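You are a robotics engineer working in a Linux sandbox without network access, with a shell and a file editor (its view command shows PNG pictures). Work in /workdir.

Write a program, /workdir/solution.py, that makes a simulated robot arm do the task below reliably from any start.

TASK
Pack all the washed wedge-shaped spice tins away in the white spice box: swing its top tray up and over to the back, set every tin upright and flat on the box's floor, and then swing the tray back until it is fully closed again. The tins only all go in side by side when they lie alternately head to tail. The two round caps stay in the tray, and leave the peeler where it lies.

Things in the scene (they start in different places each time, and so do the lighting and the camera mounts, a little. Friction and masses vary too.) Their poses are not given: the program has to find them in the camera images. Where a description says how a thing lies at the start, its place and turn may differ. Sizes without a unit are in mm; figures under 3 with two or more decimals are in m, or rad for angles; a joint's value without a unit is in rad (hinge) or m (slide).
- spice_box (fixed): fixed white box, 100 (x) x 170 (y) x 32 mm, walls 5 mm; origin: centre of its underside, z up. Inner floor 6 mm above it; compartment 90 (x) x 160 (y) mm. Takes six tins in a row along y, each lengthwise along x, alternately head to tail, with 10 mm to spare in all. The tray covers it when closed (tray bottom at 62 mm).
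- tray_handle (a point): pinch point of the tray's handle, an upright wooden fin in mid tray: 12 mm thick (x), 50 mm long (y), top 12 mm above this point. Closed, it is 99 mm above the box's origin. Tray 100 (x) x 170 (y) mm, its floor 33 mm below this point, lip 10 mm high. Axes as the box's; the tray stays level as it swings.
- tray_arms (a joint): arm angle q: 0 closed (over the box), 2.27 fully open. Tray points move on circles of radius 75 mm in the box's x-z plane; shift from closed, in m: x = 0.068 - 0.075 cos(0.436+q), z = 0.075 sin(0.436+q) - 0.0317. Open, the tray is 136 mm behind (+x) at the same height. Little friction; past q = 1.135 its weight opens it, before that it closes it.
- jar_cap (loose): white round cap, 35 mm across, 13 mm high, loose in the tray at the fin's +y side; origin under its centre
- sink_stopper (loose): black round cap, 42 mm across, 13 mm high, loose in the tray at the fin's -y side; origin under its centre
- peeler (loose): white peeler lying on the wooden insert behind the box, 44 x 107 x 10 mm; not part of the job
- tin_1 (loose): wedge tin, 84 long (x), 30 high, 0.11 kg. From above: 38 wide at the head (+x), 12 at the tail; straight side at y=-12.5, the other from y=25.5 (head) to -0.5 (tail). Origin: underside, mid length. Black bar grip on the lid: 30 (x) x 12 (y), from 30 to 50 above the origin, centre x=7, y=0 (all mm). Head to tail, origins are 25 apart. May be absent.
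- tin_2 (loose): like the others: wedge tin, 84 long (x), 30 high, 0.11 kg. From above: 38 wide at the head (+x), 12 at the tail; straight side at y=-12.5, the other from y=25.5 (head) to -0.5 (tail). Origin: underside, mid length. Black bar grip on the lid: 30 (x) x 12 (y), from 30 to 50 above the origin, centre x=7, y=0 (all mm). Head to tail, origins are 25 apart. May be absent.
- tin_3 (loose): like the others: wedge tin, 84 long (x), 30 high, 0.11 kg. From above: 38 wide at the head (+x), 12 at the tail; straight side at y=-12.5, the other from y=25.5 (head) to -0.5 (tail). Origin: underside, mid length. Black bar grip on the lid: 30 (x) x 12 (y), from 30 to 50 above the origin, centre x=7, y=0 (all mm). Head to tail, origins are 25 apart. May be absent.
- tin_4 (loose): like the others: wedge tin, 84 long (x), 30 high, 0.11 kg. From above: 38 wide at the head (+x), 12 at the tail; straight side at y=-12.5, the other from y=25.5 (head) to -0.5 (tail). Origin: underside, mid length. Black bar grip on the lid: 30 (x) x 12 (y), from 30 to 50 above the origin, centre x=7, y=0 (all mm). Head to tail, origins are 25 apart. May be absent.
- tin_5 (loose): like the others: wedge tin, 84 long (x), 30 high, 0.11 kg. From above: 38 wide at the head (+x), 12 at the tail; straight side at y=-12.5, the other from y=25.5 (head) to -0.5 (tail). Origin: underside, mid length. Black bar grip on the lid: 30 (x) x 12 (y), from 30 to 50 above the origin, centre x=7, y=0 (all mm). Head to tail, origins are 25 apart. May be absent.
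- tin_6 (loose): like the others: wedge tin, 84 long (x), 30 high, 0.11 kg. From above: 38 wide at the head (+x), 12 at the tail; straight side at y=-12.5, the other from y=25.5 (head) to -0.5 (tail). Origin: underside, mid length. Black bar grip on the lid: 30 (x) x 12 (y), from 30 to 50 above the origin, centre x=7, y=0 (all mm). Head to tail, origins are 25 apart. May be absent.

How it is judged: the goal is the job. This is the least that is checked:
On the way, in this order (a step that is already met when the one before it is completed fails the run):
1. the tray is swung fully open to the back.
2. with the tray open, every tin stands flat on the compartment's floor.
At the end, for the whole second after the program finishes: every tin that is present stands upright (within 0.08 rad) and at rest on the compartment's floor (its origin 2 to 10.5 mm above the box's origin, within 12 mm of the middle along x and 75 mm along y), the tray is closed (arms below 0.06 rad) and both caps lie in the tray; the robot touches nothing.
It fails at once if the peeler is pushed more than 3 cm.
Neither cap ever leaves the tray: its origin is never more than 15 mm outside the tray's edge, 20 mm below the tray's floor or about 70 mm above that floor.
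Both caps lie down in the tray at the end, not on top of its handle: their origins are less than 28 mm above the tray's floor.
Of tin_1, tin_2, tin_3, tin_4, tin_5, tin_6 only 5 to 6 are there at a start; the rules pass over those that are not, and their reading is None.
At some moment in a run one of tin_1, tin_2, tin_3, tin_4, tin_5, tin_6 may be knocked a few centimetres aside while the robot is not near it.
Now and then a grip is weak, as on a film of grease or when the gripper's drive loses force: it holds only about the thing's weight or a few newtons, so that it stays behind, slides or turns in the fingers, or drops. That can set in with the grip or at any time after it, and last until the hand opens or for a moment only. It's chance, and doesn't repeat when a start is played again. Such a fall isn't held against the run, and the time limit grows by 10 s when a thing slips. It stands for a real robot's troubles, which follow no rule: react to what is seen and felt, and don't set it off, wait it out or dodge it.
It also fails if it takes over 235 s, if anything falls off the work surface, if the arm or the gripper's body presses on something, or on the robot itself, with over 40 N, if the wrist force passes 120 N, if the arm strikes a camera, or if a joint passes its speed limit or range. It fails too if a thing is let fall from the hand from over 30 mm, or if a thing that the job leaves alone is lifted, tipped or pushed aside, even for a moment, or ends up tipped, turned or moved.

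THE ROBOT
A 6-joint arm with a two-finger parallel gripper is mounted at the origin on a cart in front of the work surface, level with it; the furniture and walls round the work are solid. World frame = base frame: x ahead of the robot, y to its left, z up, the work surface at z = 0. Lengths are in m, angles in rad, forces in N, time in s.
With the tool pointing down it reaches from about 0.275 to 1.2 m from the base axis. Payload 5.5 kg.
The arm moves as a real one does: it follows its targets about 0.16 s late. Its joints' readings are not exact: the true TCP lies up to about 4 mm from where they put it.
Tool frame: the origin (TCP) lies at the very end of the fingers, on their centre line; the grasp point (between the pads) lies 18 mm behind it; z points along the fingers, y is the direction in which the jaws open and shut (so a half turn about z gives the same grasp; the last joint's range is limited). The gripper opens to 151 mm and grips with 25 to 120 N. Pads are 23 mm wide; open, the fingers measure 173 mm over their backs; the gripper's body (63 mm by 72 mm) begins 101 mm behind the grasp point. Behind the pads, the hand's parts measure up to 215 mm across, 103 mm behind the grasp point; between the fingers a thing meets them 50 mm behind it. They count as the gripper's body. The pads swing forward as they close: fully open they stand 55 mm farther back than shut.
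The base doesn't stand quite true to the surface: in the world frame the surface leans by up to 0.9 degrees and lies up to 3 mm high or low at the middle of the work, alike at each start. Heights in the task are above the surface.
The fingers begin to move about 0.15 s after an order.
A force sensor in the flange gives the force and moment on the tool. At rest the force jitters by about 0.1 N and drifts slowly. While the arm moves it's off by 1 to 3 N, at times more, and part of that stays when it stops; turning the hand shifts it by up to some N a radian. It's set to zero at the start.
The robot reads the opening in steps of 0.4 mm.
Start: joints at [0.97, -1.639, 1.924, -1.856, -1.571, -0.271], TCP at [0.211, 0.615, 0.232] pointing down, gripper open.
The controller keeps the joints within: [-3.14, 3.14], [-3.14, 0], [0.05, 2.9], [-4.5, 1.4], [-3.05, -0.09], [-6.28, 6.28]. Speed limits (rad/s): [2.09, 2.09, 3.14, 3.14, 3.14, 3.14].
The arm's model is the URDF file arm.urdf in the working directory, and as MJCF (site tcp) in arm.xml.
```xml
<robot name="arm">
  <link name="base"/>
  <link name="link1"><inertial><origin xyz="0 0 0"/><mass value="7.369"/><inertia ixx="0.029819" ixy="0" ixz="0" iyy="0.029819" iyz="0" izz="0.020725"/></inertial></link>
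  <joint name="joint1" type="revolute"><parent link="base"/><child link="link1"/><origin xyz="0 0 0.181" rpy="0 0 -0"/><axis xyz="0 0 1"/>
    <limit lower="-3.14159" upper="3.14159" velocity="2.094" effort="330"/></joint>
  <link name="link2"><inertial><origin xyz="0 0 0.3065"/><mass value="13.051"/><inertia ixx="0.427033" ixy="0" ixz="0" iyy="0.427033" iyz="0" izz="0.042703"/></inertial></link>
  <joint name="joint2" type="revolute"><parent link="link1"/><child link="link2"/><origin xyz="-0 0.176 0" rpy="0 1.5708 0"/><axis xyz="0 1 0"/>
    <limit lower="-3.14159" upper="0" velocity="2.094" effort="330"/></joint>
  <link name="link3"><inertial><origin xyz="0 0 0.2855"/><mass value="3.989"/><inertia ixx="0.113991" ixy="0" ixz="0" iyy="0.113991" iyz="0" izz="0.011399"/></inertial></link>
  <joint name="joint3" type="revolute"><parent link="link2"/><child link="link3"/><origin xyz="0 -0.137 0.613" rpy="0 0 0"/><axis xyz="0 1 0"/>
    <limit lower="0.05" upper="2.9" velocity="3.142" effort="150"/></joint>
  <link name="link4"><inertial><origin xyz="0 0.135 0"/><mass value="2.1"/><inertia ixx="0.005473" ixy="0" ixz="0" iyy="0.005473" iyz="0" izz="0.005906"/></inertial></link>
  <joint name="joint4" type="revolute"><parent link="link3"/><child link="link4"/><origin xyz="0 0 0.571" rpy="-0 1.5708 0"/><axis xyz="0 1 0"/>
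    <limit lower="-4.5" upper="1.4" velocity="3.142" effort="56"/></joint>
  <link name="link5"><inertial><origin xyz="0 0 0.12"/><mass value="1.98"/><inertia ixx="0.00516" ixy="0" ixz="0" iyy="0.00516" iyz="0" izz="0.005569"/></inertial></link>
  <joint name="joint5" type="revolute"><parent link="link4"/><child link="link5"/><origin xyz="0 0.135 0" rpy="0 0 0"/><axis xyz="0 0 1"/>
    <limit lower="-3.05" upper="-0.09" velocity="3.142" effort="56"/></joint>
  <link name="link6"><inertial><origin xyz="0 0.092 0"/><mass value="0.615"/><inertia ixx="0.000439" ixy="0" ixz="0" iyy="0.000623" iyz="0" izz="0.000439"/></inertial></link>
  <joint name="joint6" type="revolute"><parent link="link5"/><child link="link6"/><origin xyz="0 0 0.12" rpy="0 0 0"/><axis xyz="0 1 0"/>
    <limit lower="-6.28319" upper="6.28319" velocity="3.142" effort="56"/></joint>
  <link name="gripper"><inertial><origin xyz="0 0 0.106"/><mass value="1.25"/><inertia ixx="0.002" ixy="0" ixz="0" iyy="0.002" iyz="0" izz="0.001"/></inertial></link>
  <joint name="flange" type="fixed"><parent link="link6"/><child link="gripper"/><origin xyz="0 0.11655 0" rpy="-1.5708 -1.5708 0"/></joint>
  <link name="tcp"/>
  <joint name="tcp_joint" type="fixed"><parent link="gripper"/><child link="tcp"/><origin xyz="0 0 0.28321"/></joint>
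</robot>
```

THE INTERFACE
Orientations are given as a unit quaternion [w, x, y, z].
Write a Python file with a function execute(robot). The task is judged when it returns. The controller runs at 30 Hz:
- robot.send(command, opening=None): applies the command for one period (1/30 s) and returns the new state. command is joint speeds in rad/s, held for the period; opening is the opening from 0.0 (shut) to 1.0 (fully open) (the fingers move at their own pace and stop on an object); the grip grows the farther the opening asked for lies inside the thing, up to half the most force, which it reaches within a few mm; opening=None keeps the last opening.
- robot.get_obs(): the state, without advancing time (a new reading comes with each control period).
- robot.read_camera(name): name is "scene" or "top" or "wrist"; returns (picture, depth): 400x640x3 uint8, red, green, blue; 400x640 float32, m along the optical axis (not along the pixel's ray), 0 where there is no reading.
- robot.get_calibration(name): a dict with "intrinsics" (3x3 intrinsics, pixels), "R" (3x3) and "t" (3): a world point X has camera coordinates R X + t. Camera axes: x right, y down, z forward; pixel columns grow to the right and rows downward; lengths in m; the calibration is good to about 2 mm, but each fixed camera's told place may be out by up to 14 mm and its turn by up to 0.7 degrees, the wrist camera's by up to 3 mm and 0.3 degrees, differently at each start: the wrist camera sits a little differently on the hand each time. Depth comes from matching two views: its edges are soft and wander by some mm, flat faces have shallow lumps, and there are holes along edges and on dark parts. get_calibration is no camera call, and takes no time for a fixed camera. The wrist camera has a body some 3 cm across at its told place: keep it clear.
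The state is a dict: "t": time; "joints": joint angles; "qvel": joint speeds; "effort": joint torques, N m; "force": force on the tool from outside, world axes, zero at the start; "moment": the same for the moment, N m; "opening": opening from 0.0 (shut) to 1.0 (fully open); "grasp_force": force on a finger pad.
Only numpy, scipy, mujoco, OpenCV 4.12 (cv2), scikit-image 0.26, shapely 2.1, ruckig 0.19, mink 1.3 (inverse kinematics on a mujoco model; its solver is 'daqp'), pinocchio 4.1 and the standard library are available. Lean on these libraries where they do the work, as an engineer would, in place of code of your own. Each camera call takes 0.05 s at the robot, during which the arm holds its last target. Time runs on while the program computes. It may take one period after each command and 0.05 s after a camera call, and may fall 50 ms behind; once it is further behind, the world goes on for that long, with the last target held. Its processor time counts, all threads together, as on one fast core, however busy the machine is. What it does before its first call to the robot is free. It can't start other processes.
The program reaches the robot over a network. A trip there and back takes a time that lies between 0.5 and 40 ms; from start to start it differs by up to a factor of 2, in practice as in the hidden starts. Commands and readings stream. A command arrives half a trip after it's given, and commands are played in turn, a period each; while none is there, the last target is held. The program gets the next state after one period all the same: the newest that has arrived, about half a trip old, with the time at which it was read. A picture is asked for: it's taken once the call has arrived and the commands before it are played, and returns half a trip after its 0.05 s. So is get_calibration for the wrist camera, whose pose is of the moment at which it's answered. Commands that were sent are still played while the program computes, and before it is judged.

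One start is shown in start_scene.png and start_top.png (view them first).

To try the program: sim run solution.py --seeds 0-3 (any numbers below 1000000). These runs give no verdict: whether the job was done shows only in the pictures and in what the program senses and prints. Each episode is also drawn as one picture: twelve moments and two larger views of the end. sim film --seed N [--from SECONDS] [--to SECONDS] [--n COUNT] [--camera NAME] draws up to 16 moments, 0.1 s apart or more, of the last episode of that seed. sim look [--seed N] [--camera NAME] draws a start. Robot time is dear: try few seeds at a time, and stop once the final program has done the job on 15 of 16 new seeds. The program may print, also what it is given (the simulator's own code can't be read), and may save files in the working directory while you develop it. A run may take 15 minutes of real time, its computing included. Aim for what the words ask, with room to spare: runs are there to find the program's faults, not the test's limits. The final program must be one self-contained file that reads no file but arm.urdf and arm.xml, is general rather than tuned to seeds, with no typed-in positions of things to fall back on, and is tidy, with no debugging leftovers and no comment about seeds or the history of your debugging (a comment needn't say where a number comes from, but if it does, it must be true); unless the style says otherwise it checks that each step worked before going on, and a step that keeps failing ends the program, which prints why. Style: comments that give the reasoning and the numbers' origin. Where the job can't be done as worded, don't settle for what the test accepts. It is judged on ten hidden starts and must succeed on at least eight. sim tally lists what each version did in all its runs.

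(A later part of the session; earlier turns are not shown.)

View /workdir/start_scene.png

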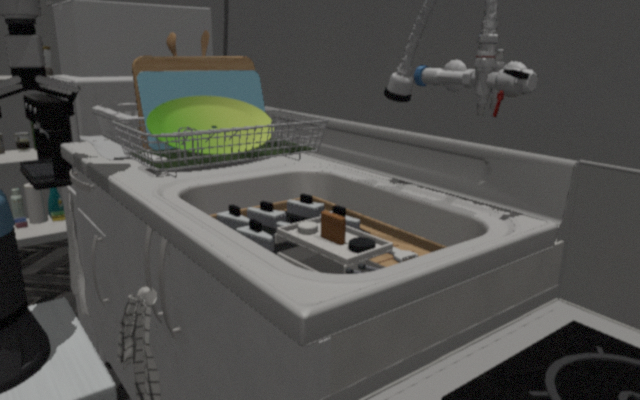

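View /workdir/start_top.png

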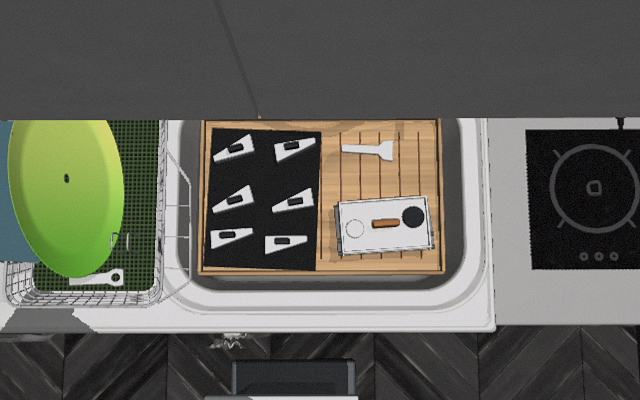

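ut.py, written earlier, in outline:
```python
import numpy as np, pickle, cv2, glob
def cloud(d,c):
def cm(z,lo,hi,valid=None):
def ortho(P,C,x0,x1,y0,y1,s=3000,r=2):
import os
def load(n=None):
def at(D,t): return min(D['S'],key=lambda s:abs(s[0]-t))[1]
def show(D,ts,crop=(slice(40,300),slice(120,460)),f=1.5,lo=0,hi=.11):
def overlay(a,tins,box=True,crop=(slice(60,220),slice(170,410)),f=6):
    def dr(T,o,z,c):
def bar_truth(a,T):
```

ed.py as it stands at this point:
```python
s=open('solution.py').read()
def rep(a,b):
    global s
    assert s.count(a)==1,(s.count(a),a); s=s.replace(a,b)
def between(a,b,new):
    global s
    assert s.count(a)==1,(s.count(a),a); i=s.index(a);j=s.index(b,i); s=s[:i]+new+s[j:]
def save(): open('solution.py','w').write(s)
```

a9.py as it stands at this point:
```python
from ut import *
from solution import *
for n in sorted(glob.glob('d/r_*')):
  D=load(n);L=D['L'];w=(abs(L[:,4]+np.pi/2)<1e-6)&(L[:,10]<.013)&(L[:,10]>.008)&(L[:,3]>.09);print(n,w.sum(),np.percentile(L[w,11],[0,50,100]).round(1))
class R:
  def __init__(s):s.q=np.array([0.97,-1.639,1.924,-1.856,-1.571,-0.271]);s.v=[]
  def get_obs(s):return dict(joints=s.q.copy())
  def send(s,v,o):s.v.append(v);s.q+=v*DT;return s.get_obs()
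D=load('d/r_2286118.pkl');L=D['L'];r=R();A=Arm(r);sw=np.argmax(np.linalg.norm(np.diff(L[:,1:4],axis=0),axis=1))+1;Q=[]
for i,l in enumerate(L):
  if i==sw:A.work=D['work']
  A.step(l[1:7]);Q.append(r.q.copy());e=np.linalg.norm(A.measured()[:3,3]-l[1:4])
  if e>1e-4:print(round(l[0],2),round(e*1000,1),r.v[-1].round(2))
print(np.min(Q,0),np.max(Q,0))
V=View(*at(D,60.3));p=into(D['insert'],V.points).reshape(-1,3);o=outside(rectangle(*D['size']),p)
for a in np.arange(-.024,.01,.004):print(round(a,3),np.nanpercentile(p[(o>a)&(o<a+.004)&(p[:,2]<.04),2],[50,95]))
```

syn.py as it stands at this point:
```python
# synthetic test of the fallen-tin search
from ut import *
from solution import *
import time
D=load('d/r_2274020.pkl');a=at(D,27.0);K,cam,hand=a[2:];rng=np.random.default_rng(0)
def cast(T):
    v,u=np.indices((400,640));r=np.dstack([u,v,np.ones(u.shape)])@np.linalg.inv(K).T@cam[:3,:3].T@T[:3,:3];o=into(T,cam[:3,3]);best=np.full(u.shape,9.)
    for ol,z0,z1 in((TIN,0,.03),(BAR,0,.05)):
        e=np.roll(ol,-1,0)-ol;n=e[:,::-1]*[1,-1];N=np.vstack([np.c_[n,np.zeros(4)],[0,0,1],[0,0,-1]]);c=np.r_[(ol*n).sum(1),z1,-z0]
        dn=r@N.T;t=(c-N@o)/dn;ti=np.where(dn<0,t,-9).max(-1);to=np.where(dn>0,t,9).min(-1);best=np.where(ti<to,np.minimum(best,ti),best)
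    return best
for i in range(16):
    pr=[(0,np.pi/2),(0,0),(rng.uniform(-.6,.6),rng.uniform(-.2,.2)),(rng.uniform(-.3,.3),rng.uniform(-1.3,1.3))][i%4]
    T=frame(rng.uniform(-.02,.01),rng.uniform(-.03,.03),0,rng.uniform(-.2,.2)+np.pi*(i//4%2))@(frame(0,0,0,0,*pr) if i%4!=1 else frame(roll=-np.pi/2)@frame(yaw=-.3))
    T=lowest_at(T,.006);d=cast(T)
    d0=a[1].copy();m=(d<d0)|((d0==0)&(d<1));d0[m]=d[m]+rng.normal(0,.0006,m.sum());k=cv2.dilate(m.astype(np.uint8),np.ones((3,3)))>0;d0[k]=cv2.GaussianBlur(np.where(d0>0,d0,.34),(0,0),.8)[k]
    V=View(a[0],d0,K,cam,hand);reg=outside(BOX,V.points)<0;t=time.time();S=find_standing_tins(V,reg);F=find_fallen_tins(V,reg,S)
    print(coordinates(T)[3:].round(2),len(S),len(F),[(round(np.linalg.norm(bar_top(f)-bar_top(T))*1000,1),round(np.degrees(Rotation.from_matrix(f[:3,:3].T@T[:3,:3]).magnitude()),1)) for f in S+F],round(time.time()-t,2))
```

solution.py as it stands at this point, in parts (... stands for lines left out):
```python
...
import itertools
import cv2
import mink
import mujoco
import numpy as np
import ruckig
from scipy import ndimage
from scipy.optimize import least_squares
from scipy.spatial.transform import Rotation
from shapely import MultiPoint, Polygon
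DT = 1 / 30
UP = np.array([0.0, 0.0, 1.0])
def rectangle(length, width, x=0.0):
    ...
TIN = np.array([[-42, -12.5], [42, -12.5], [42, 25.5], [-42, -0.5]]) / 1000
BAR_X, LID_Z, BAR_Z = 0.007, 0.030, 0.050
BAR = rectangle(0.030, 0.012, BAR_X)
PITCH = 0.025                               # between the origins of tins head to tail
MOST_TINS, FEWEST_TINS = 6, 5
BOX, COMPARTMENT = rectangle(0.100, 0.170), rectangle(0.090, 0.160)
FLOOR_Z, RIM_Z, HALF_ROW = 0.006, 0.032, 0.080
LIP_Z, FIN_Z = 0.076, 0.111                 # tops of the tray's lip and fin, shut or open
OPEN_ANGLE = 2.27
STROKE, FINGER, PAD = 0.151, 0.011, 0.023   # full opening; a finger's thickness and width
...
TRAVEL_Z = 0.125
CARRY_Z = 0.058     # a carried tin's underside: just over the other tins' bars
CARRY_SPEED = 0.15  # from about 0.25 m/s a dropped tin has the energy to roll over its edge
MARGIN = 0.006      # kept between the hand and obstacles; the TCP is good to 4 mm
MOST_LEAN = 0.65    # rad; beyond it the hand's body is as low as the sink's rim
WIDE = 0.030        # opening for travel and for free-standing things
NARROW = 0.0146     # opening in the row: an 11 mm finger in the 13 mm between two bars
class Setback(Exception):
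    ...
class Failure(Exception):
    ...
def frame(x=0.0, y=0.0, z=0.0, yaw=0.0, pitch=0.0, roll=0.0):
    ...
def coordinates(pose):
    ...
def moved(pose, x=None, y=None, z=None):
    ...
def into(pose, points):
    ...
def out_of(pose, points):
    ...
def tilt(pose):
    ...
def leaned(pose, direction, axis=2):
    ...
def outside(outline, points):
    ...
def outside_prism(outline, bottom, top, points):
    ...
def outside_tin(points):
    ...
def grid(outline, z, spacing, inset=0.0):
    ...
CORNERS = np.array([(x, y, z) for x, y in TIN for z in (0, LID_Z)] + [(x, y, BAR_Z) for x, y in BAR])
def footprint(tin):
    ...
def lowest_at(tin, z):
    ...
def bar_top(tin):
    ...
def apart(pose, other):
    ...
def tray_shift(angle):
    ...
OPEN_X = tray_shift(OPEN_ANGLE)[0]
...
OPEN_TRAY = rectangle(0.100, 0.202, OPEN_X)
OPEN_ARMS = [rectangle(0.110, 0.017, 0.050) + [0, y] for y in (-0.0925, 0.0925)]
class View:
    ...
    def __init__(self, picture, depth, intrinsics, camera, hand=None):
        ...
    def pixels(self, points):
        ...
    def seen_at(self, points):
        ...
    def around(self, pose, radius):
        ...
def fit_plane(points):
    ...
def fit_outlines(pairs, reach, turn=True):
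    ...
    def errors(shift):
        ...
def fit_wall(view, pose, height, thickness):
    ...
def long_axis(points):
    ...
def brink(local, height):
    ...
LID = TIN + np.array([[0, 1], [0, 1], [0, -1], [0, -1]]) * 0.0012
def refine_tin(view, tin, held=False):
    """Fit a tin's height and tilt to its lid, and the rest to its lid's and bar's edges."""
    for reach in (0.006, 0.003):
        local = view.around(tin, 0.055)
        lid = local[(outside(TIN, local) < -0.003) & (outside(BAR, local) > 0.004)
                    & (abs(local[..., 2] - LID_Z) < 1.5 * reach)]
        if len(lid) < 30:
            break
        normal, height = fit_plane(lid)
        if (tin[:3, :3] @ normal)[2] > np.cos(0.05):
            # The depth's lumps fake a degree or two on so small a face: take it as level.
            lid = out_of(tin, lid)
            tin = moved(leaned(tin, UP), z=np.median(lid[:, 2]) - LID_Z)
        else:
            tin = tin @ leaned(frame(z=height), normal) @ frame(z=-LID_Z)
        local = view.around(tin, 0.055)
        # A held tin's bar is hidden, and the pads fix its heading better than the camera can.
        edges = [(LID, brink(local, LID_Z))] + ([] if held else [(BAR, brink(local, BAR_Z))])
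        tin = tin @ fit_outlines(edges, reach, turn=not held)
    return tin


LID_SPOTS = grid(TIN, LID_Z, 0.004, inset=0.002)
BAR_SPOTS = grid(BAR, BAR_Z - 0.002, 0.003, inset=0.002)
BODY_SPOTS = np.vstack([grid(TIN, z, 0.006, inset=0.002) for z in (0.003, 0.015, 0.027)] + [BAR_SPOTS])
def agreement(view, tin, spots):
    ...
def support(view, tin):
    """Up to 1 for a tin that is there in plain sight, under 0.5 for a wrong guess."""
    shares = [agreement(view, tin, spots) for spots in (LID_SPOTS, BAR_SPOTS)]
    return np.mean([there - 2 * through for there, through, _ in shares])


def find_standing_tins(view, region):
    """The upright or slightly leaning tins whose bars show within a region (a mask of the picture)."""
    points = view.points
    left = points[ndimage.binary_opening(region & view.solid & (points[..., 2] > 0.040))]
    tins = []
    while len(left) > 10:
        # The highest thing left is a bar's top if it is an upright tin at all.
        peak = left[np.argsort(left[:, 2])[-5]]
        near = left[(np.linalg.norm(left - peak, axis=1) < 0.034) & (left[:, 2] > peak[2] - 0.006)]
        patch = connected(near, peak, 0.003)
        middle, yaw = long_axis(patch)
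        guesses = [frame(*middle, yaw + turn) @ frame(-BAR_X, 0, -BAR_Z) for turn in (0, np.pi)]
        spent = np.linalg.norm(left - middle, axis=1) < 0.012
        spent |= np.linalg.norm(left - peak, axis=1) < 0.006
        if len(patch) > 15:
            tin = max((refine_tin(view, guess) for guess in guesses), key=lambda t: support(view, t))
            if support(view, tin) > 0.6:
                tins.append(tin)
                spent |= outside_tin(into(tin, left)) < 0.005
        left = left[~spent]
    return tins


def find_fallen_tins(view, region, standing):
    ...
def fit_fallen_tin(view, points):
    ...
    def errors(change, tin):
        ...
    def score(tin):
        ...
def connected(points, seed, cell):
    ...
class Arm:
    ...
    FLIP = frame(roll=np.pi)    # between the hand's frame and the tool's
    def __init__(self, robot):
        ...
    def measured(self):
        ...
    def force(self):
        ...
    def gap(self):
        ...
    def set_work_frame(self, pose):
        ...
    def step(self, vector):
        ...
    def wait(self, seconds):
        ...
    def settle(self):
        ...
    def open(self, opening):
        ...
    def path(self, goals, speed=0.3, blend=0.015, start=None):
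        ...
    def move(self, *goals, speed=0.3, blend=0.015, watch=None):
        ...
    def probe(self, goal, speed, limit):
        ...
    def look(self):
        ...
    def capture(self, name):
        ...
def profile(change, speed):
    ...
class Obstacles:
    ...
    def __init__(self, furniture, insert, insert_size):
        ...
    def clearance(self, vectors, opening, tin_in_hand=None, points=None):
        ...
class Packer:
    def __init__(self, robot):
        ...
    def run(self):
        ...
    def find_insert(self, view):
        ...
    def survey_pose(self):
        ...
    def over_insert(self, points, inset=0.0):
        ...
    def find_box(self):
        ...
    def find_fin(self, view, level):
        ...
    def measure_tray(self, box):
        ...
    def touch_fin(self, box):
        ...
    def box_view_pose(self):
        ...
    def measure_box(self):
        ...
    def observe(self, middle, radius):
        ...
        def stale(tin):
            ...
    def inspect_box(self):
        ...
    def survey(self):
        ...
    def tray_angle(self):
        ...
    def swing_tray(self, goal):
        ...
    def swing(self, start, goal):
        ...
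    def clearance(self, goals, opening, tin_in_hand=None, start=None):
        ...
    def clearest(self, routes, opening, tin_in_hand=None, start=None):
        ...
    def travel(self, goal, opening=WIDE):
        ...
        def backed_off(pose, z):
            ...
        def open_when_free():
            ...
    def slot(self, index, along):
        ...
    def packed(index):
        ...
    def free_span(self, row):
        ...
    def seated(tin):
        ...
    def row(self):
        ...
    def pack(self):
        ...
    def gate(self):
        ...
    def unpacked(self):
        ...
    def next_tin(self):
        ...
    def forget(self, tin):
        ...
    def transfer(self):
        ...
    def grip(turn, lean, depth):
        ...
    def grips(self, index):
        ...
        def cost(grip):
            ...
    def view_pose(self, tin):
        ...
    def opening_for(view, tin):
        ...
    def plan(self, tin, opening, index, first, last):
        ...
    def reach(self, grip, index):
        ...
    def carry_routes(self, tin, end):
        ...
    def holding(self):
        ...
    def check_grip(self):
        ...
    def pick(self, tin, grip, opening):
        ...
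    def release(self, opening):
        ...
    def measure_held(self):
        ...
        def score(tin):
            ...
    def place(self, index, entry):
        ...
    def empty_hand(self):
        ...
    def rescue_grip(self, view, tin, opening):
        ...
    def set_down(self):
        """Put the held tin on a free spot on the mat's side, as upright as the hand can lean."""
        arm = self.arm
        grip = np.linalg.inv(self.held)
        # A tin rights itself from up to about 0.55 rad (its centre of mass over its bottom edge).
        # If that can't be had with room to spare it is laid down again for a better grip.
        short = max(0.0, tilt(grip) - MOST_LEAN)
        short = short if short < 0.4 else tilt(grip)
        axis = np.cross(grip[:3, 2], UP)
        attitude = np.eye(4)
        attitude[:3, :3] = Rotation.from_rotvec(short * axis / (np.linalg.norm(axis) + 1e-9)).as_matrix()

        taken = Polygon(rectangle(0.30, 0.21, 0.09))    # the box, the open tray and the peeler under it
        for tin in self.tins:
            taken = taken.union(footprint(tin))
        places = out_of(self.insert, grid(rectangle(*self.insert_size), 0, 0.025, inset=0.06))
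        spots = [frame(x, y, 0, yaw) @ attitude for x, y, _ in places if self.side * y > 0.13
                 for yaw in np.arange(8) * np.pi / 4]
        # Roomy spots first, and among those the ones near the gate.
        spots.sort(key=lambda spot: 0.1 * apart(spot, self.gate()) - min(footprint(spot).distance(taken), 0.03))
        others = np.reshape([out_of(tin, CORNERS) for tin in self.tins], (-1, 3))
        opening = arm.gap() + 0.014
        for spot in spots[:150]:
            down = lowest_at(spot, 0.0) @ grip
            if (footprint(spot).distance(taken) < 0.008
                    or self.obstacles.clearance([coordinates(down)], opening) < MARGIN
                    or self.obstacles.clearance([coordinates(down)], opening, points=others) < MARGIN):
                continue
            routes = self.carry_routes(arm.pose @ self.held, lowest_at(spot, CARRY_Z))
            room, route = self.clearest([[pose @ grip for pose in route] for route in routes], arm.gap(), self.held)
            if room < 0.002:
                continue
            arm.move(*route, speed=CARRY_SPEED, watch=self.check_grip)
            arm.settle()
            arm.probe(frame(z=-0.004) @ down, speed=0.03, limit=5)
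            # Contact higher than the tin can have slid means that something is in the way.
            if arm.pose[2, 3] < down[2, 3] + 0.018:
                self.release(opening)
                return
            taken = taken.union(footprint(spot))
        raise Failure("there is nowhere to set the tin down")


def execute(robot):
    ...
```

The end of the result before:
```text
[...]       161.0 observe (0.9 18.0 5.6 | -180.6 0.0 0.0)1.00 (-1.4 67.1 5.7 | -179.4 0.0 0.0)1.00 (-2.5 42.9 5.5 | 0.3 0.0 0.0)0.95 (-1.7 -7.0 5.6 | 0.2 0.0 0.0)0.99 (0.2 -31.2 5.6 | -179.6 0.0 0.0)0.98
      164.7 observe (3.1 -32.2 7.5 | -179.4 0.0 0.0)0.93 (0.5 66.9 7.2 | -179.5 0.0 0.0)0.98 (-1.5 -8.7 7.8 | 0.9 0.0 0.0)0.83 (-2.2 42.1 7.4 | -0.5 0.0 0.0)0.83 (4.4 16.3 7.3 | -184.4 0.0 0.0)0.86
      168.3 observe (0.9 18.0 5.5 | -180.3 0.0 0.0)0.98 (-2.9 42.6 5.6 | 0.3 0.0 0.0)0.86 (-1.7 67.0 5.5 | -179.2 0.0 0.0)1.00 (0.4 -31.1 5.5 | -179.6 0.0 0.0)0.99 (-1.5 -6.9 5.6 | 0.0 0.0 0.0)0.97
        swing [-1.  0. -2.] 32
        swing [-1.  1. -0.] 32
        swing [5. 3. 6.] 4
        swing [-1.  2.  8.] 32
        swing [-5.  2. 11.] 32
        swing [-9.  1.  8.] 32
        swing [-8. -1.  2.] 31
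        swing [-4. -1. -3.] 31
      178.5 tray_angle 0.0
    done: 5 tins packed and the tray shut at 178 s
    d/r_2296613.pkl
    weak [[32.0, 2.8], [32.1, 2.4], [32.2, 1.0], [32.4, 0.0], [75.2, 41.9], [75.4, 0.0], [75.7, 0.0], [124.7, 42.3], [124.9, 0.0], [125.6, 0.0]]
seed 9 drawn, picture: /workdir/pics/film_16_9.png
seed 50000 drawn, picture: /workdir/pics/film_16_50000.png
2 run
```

```bash
cd /workdir; cat > a9.py <<'E'
from ut import *
import solution as s
from solution import *
D=load('d/r_2296613.pkl');a=list(D['S'][1][1]);Wi=np.linalg.inv(D['work']);a[3]=Wi@a[3];a[4]=Wi@a[4];V=View(*a)
o=s.support
def sp(v,t):
    r=o(v,t);print(coordinates(t)[:6].round(3),round(r,2),np.round(agreement(v,t,LID_SPOTS),2),np.round(agreement(v,t,BAR_SPOTS),2));return r
s.support=sp
reg=(outside(rectangle(*D['size']),into(D['insert'],V.points))<-.01)&(outside(BOX,V.points)>.02)
T=find_standing_tins(V,reg)
c=(slice(0,250),slice(130,500))
cv2.imwrite('pics/a.png',np.vstack([overlay(a,T,False,c,3),cv2.resize(cm(np.nan_to_num(V.points[...,2]),0,.07,V.solid&reg)[c],None,fx=3,fy=3,interpolation=0)]))
E
python3 a9.py
```

View /workdir/pics/a.png

```text
[ 0.168 -0.273  0.005 -1.708  0.     0.   ] 0.84 [0.9  0.03 1.  ] [0.94 0.06 1.  ]
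[ 0.167 -0.29   0.005 -5.108  0.     0.   ] 0.44 [0.73 0.22 1.  ] [0.86 0.14 1.  ]
[ 0.168 -0.273  0.005 -1.708  0.     0.   ] 0.84 [0.9  0.03 1.  ] [0.94 0.06 1.  ]
[ 0.168 -0.172  0.005 -1.562  0.     0.   ] 0.77 [0.89 0.03 1.  ] [0.89 0.1  1.  ]
[ 0.171 -0.192  0.005 -4.606  0.016 -0.081] 0.58 [0.75 0.2  1.  ] [0.93 0.07 1.  ]
[ 0.168 -0.172  0.005 -1.562  0.     0.   ] 0.77 [0.89 0.03 1.  ] [0.89 0.1  1.  ]
[ 0.083 -0.177  0.004 -4.701  0.     0.   ] 0.93 [0.95 0.03 1.  ] [0.99 0.01 1.  ]
[ 0.083 -0.159  0.004 -1.623  0.     0.   ] 0.78 [0.85 0.14 1.  ] [1. 0. 1.]
[ 0.083 -0.177  0.004 -4.701  0.     0.   ] 0.93 [0.95 0.03 1.  ] [0.99 0.01 1.  ]
[ 0.095 -0.281  0.005 -1.676  0.     0.   ] 0.86 [0.93 0.03 1.  ] [0.94 0.06 1.  ]
[ 0.095 -0.297  0.004 -4.603  0.001 -0.084] 0.48 [0.72 0.19 1.  ] [0.88 0.12 1.  ]
[ 0.095 -0.281  0.005 -1.676  0.     0.   ] 0.86 [0.93 0.03 1.  ] [0.94 0.06 1.  ]
[-0.007 -0.284  0.004 -1.462  0.     0.   ] 0.51 [0.82 0.15 1.  ] [0.83 0.17 1.  ]
[-0.009 -0.291  0.004 -4.878  0.     0.   ] 0.59 [0.83 0.09 1.  ] [0.85 0.15 1.  ]
[-0.009 -0.291  0.004 -4.878  0.     0.   ] 0.59 [0.83 0.09 1.  ] [0.85 0.15 1.  ]
```

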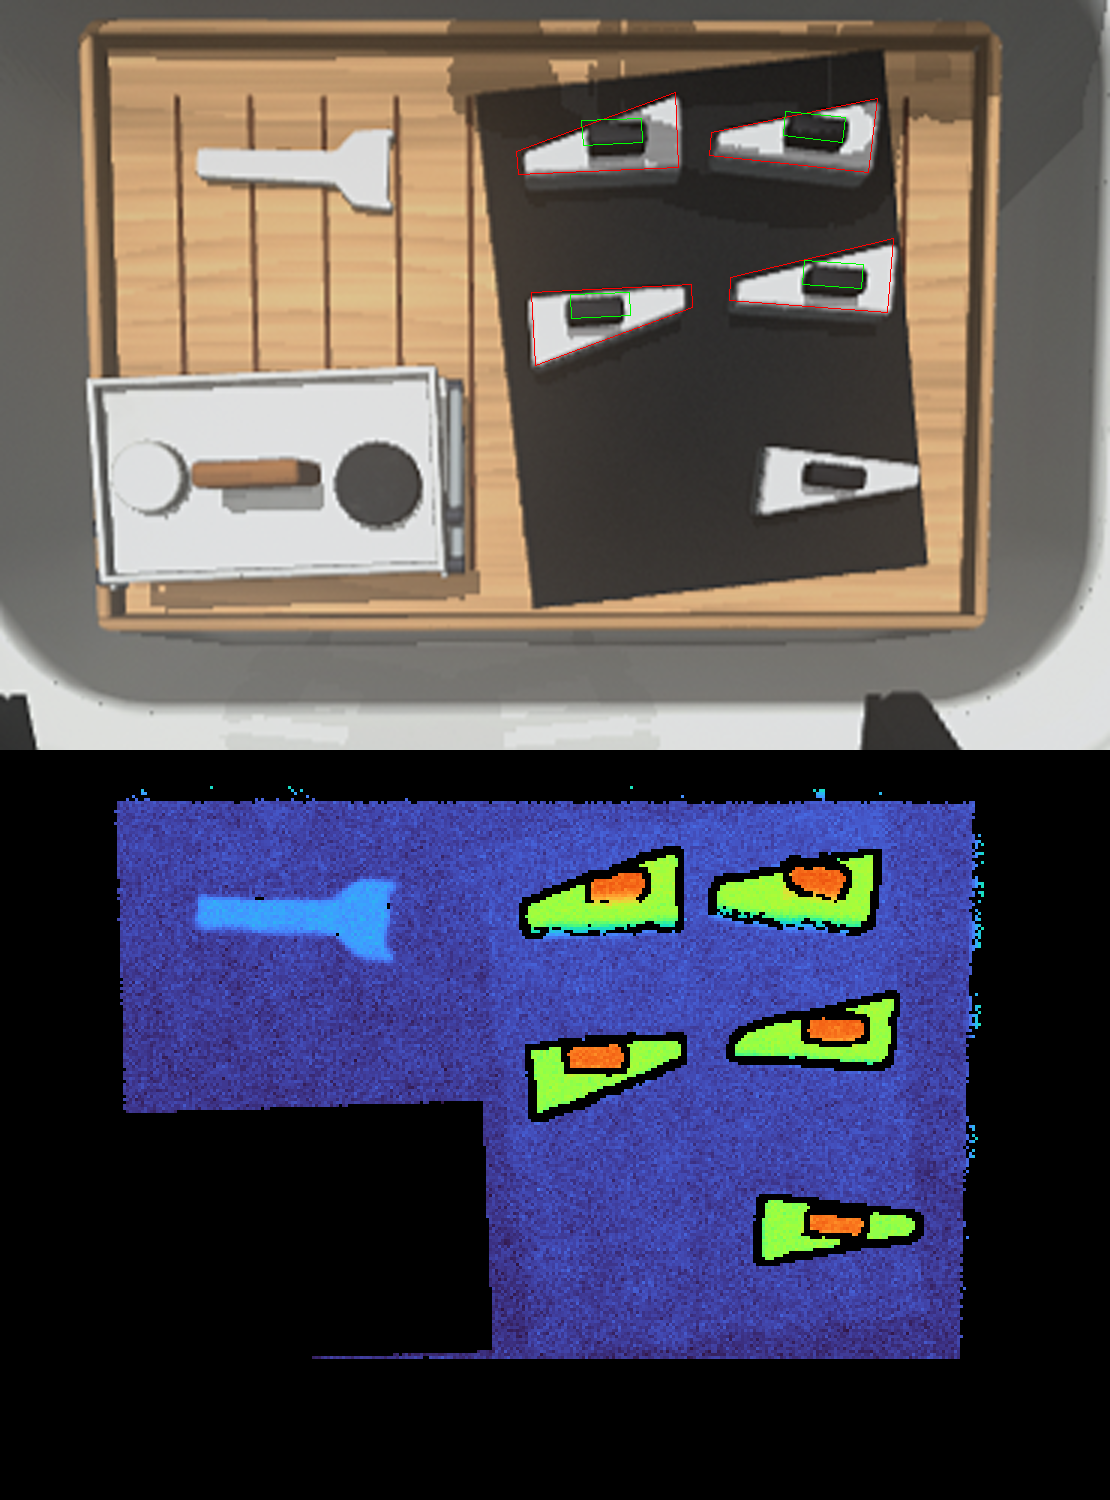

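```bash
cd /workdir; python3 - <<'E'
from ed import *
rep("    for reach in (0.006, 0.003):","    for reach in (0.006, 0.005, 0.003):")
rep('''            if support(view, tin) > 0.6:
''','''            # From far off the fit is rough, but there it only says where to look closer.
            if support(view, tin) > (0.6 if np.linalg.norm(middle - view.camera[:3, 3]) < 0.45 else 0.3):
''')
rep('''"""Up to 1 for a tin that is there in plain sight, under 0.5 for a wrong guess."""''','''"""Up to 1 for a tin that is there in plain sight, less the worse the pose fits."""''')
rep('''        short = short if short < 0.4 else tilt(grip)
''','''        lying = short > 0.4
        short = tilt(grip) if lying else short
''')
rep('''        others = np.reshape([out_of(tin, CORNERS) for tin in self.tins], (-1, 3))
''','''        others = np.vstack([grid(BOX, RIM_Z, 0.01)] + [out_of(tin, BODY_SPOTS) for tin in self.tins])
''')
between('''        for spot in spots[:150]:''','''            routes = self.carry_routes(arm.pose''','''        for spot in spots[:200]:
            down = lowest_at(spot, 0.0) @ grip
            poses = [down]
            if lying:       # the next grip must have room to lean towards the tin's lid
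                poses.append(leaned(down, UP + np.tan(MOST_LEAN) * spot[:3, 2] * [1, 1, 0]))
            poses = [coordinates(pose) for pose in poses]
            if (footprint(spot).distance(taken) < 0.008
                    or self.obstacles.clearance(poses, opening) < 2 * MARGIN
                    or self.obstacles.clearance(poses, opening, points=others) < 2 * MARGIN):
                continue
''')
save()
E
cat > a9.py <<'E'
from ut import *
import solution as s
from solution import *
import time
for n in ('d/r_2296613.pkl','d/r_2290282.pkl','d/r_2286118.pkl','d/r_2274020.pkl'):
  D=load(n)
  for k,(t,a) in enumerate(D['S']):
    if k in (0,2,3,4):continue
    a=list(a)
    if k==1: Wi=np.linalg.inv(D['work']);a[3]=Wi@a[3];a[4]=Wi@a[4]
    if abs(a[4][2,3]-.092)<.01:continue
    V=View(*a);rec=[];o=support
    def sp(v,t):
        r=o(v,t);rec.append(r);return r
    s.support=sp
    reg=(outside(rectangle(*D['size']),into(D['insert'],V.points))<-.01)&(V.points[...,2]<.06)&((outside(BOX,V.points)>.02) if k==1 else (np.linalg.norm(V.points[...,:2]-(a[4]@frame(.05))[:2,3],axis=-1)<(.4 if a[4][2,3]>.3 else .1))&(outside(rectangle(.3,.21,.2),V.points)>0))
    T=find_standing_tins(V,reg);s.support=o
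    r=np.reshape(rec,(-1,3));r=r[r[:,2]>.1]
    if len(r):print(round(t),'far' if a[4][2,3]>.3 else '',len(T),'best',r[:,2].round(2),'margin',abs(r[:,0]-r[:,1]).round(2))
E
OMP_NUM_THREADS=1 python3 a9.py
```

```text
7 far 5 best [0.84 0.82 0.93 0.86 0.6 ] margin [0.43 0.28 0.19 0.42 0.08]
29  2 best [1.   0.97] margin [0.28 0.11]
36  2 best [0.98 0.97 0.11] margin [0.05 0.12 0.93]
49  1 best [1.] margin [0.24]
51  1 best [0.97] margin [0.14]
68  2 best [0.99 0.99] margin [0.19 0.21]
70  3 best [1.   0.97 0.99] margin [0.42 0.12 0.28]
77  2 best [0.99 0.93 0.33] margin [0.23 0.14 0.11]
77  2 best [0.97 0.93 0.37] margin [0.21 0.06 0.31]
104  1 best [0.97] margin [0.12]
116  3 best [1.  1.  0.9] margin [0.18 0.25 0.1 ]
119  1 best [1.] margin [0.19]
126  4 best [0.99 0.98 0.99 0.99] margin [0.2  0.24 0.14 0.25]
130 far 5 best [0.82 0.9  0.92 0.87 0.87] margin [0.26 0.13 0.54 0.46 0.42]
134  4 best [0.99 0.92 1.   1.  ] margin [0.25 0.1  0.16 0.26]
134  4 best [0.99 0.99 1.   1.  ] margin [0.25 0.17 0.24 0.2 ]
146  4 best [0.88 1.   0.98 1.  ] margin [0.03 0.14 0.33 0.22]
148  1 best [0.99] margin [0.17]
161  5 best [1.   1.   0.96 0.99 0.98] margin [0.12 0.18 0.15 0.15 0.35]
165 far 5 best [0.97 0.85 0.84 0.93 0.85] margin [0.36 0.11 0.04 0.14 0.1 ]
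168  5 best [0.98 0.86 1.   0.99 0.97] margin [0.1  0.01 0.2  0.35 0.1 ]
178  0 best [0.45] margin [0.42]
7 far 5 best [0.96 0.83 0.8  0.82 0.76] margin [0.37 0.24 0.37 0.18 0.19]
29  1 best [0.99] margin [0.13]
35  0 best [0.41] margin [0.41]
36  0 best [0.26] margin [0.3]
62  1 best [0.97] margin [0.11]
71  1 best [0.99] margin [0.12]
80  1 best [0.97] margin [0.15]
92  1 best [0.99] margin [0.22]
111  2 best [1.   0.63] margin [0.18 1.05]
126  2 best [0.99 0.97] margin [0.19 0.15]
128  1 best [0.98 0.54] margin [0.35 0.36]
141  3 best [0.9  0.97 0.98] margin [0.07 0.34 0.17]
143  2 best [1.   0.95] margin [0.16 0.28]
156  4 best [0.99 0.99 0.97 0.96] margin [0.18 0.2  0.16 0.14]
160 far 5 best [0.81 0.94 0.96 0.9  0.91] margin [0.06 0.11 0.2  0.2  0.36]
164  4 best [0.92 0.98 1.   0.98] margin [0.08 0.16 0.16 0.12]
166  1 best [0.97] margin [0.16]
179  5 best [0.99 0.99 0.98 0.97 1.  ] margin [0.3  0.13 0.16 0.13 0.14]
182 far 5 best [0.89 0.95 0.9  0.84 0.83] margin [0.18 0.25 0.07 0.12 0.02]
186  5 best [1.   1.   1.   0.9  0.99] margin [0.3  0.17 0.17 0.09 0.16]
196  0 best [0.23] margin [0.7]
7 far 6 best [0.95 0.8  0.98 0.89 0.88 0.85] margin [0.53 0.28 0.39 0.23 0.17 0.47]
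29  2 best [0.99 1.  ] margin [0.19 0.13]
43  1 best [0.99] margin [0.42]
45  2 best [0.98 0.9 ] margin [0.26 0.26]
58  2 best [0.91 1.  ] margin [0.16 0.24]
60  3 best [0.98 0.95 0.94] margin [0.21 0.36 0.15]
66  2 best [0.96 1.  ] margin [0.3  0.28]
68  1 best [0.96 0.22] margin [0.08 0.54]
84  3 best [0.99 0.98 0.96] margin [0.18 0.26 0.28]
86  1 best [0.98] margin [0.21]
100  4 best [1.   0.96 0.98 1.  ] margin [0.16 0.26 0.18 0.16]
102  1 best [1.] margin [0.39]
116  5 best [0.99 0.99 0.97 0.98 1.  ] margin [0.24 0.18 0.31 0.16 0.17]
118  1 best [1.] margin [0.14]
129  6 best [1.   0.97 0.99 0.99 0.97 0.99] margin [0.18 0.24 0.13 0.18 0.23 0.54]
7 far 6 best [0.86 0.94 0.97 0.78 0.71 0.76] margin [0.39 0.36 0.48 0.27 0.16 0.14]
29  1 best [0.98 0.14] margin [0.19 0.28]
41  2 best [0.94 0.99] margin [0.11 0.28]
53  1 best [0.99] margin [0.18]
55  2 best [1.   0.99] margin [0.17 0.15]
69  2 best [1. 1.] margin [0.14 0.18]
72  1 best [0.99] margin [0.25]
84  3 best [1.   0.96 0.98] margin [0.19 0.12 0.29]
87  2 best [0.91 0.99] margin [0.09 0.39]
99  4 best [0.92 1.   1.   0.95] margin [0.09 0.13 0.16 0.18]
101  1 best [0.98] margin [0.18]
114  5 best [0.98 1.   0.91 0.87 1.  ] margin [0.38 0.22 0.09 0.1  0.24]
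116  1 best [1.] margin [0.36]
127  6 best [1.   1.   1.   1.   0.9  0.95] margin [0.23 0.27 0.17 0.53 0.1  0.14]
137  0 best [0.12] margin [0.03]
```

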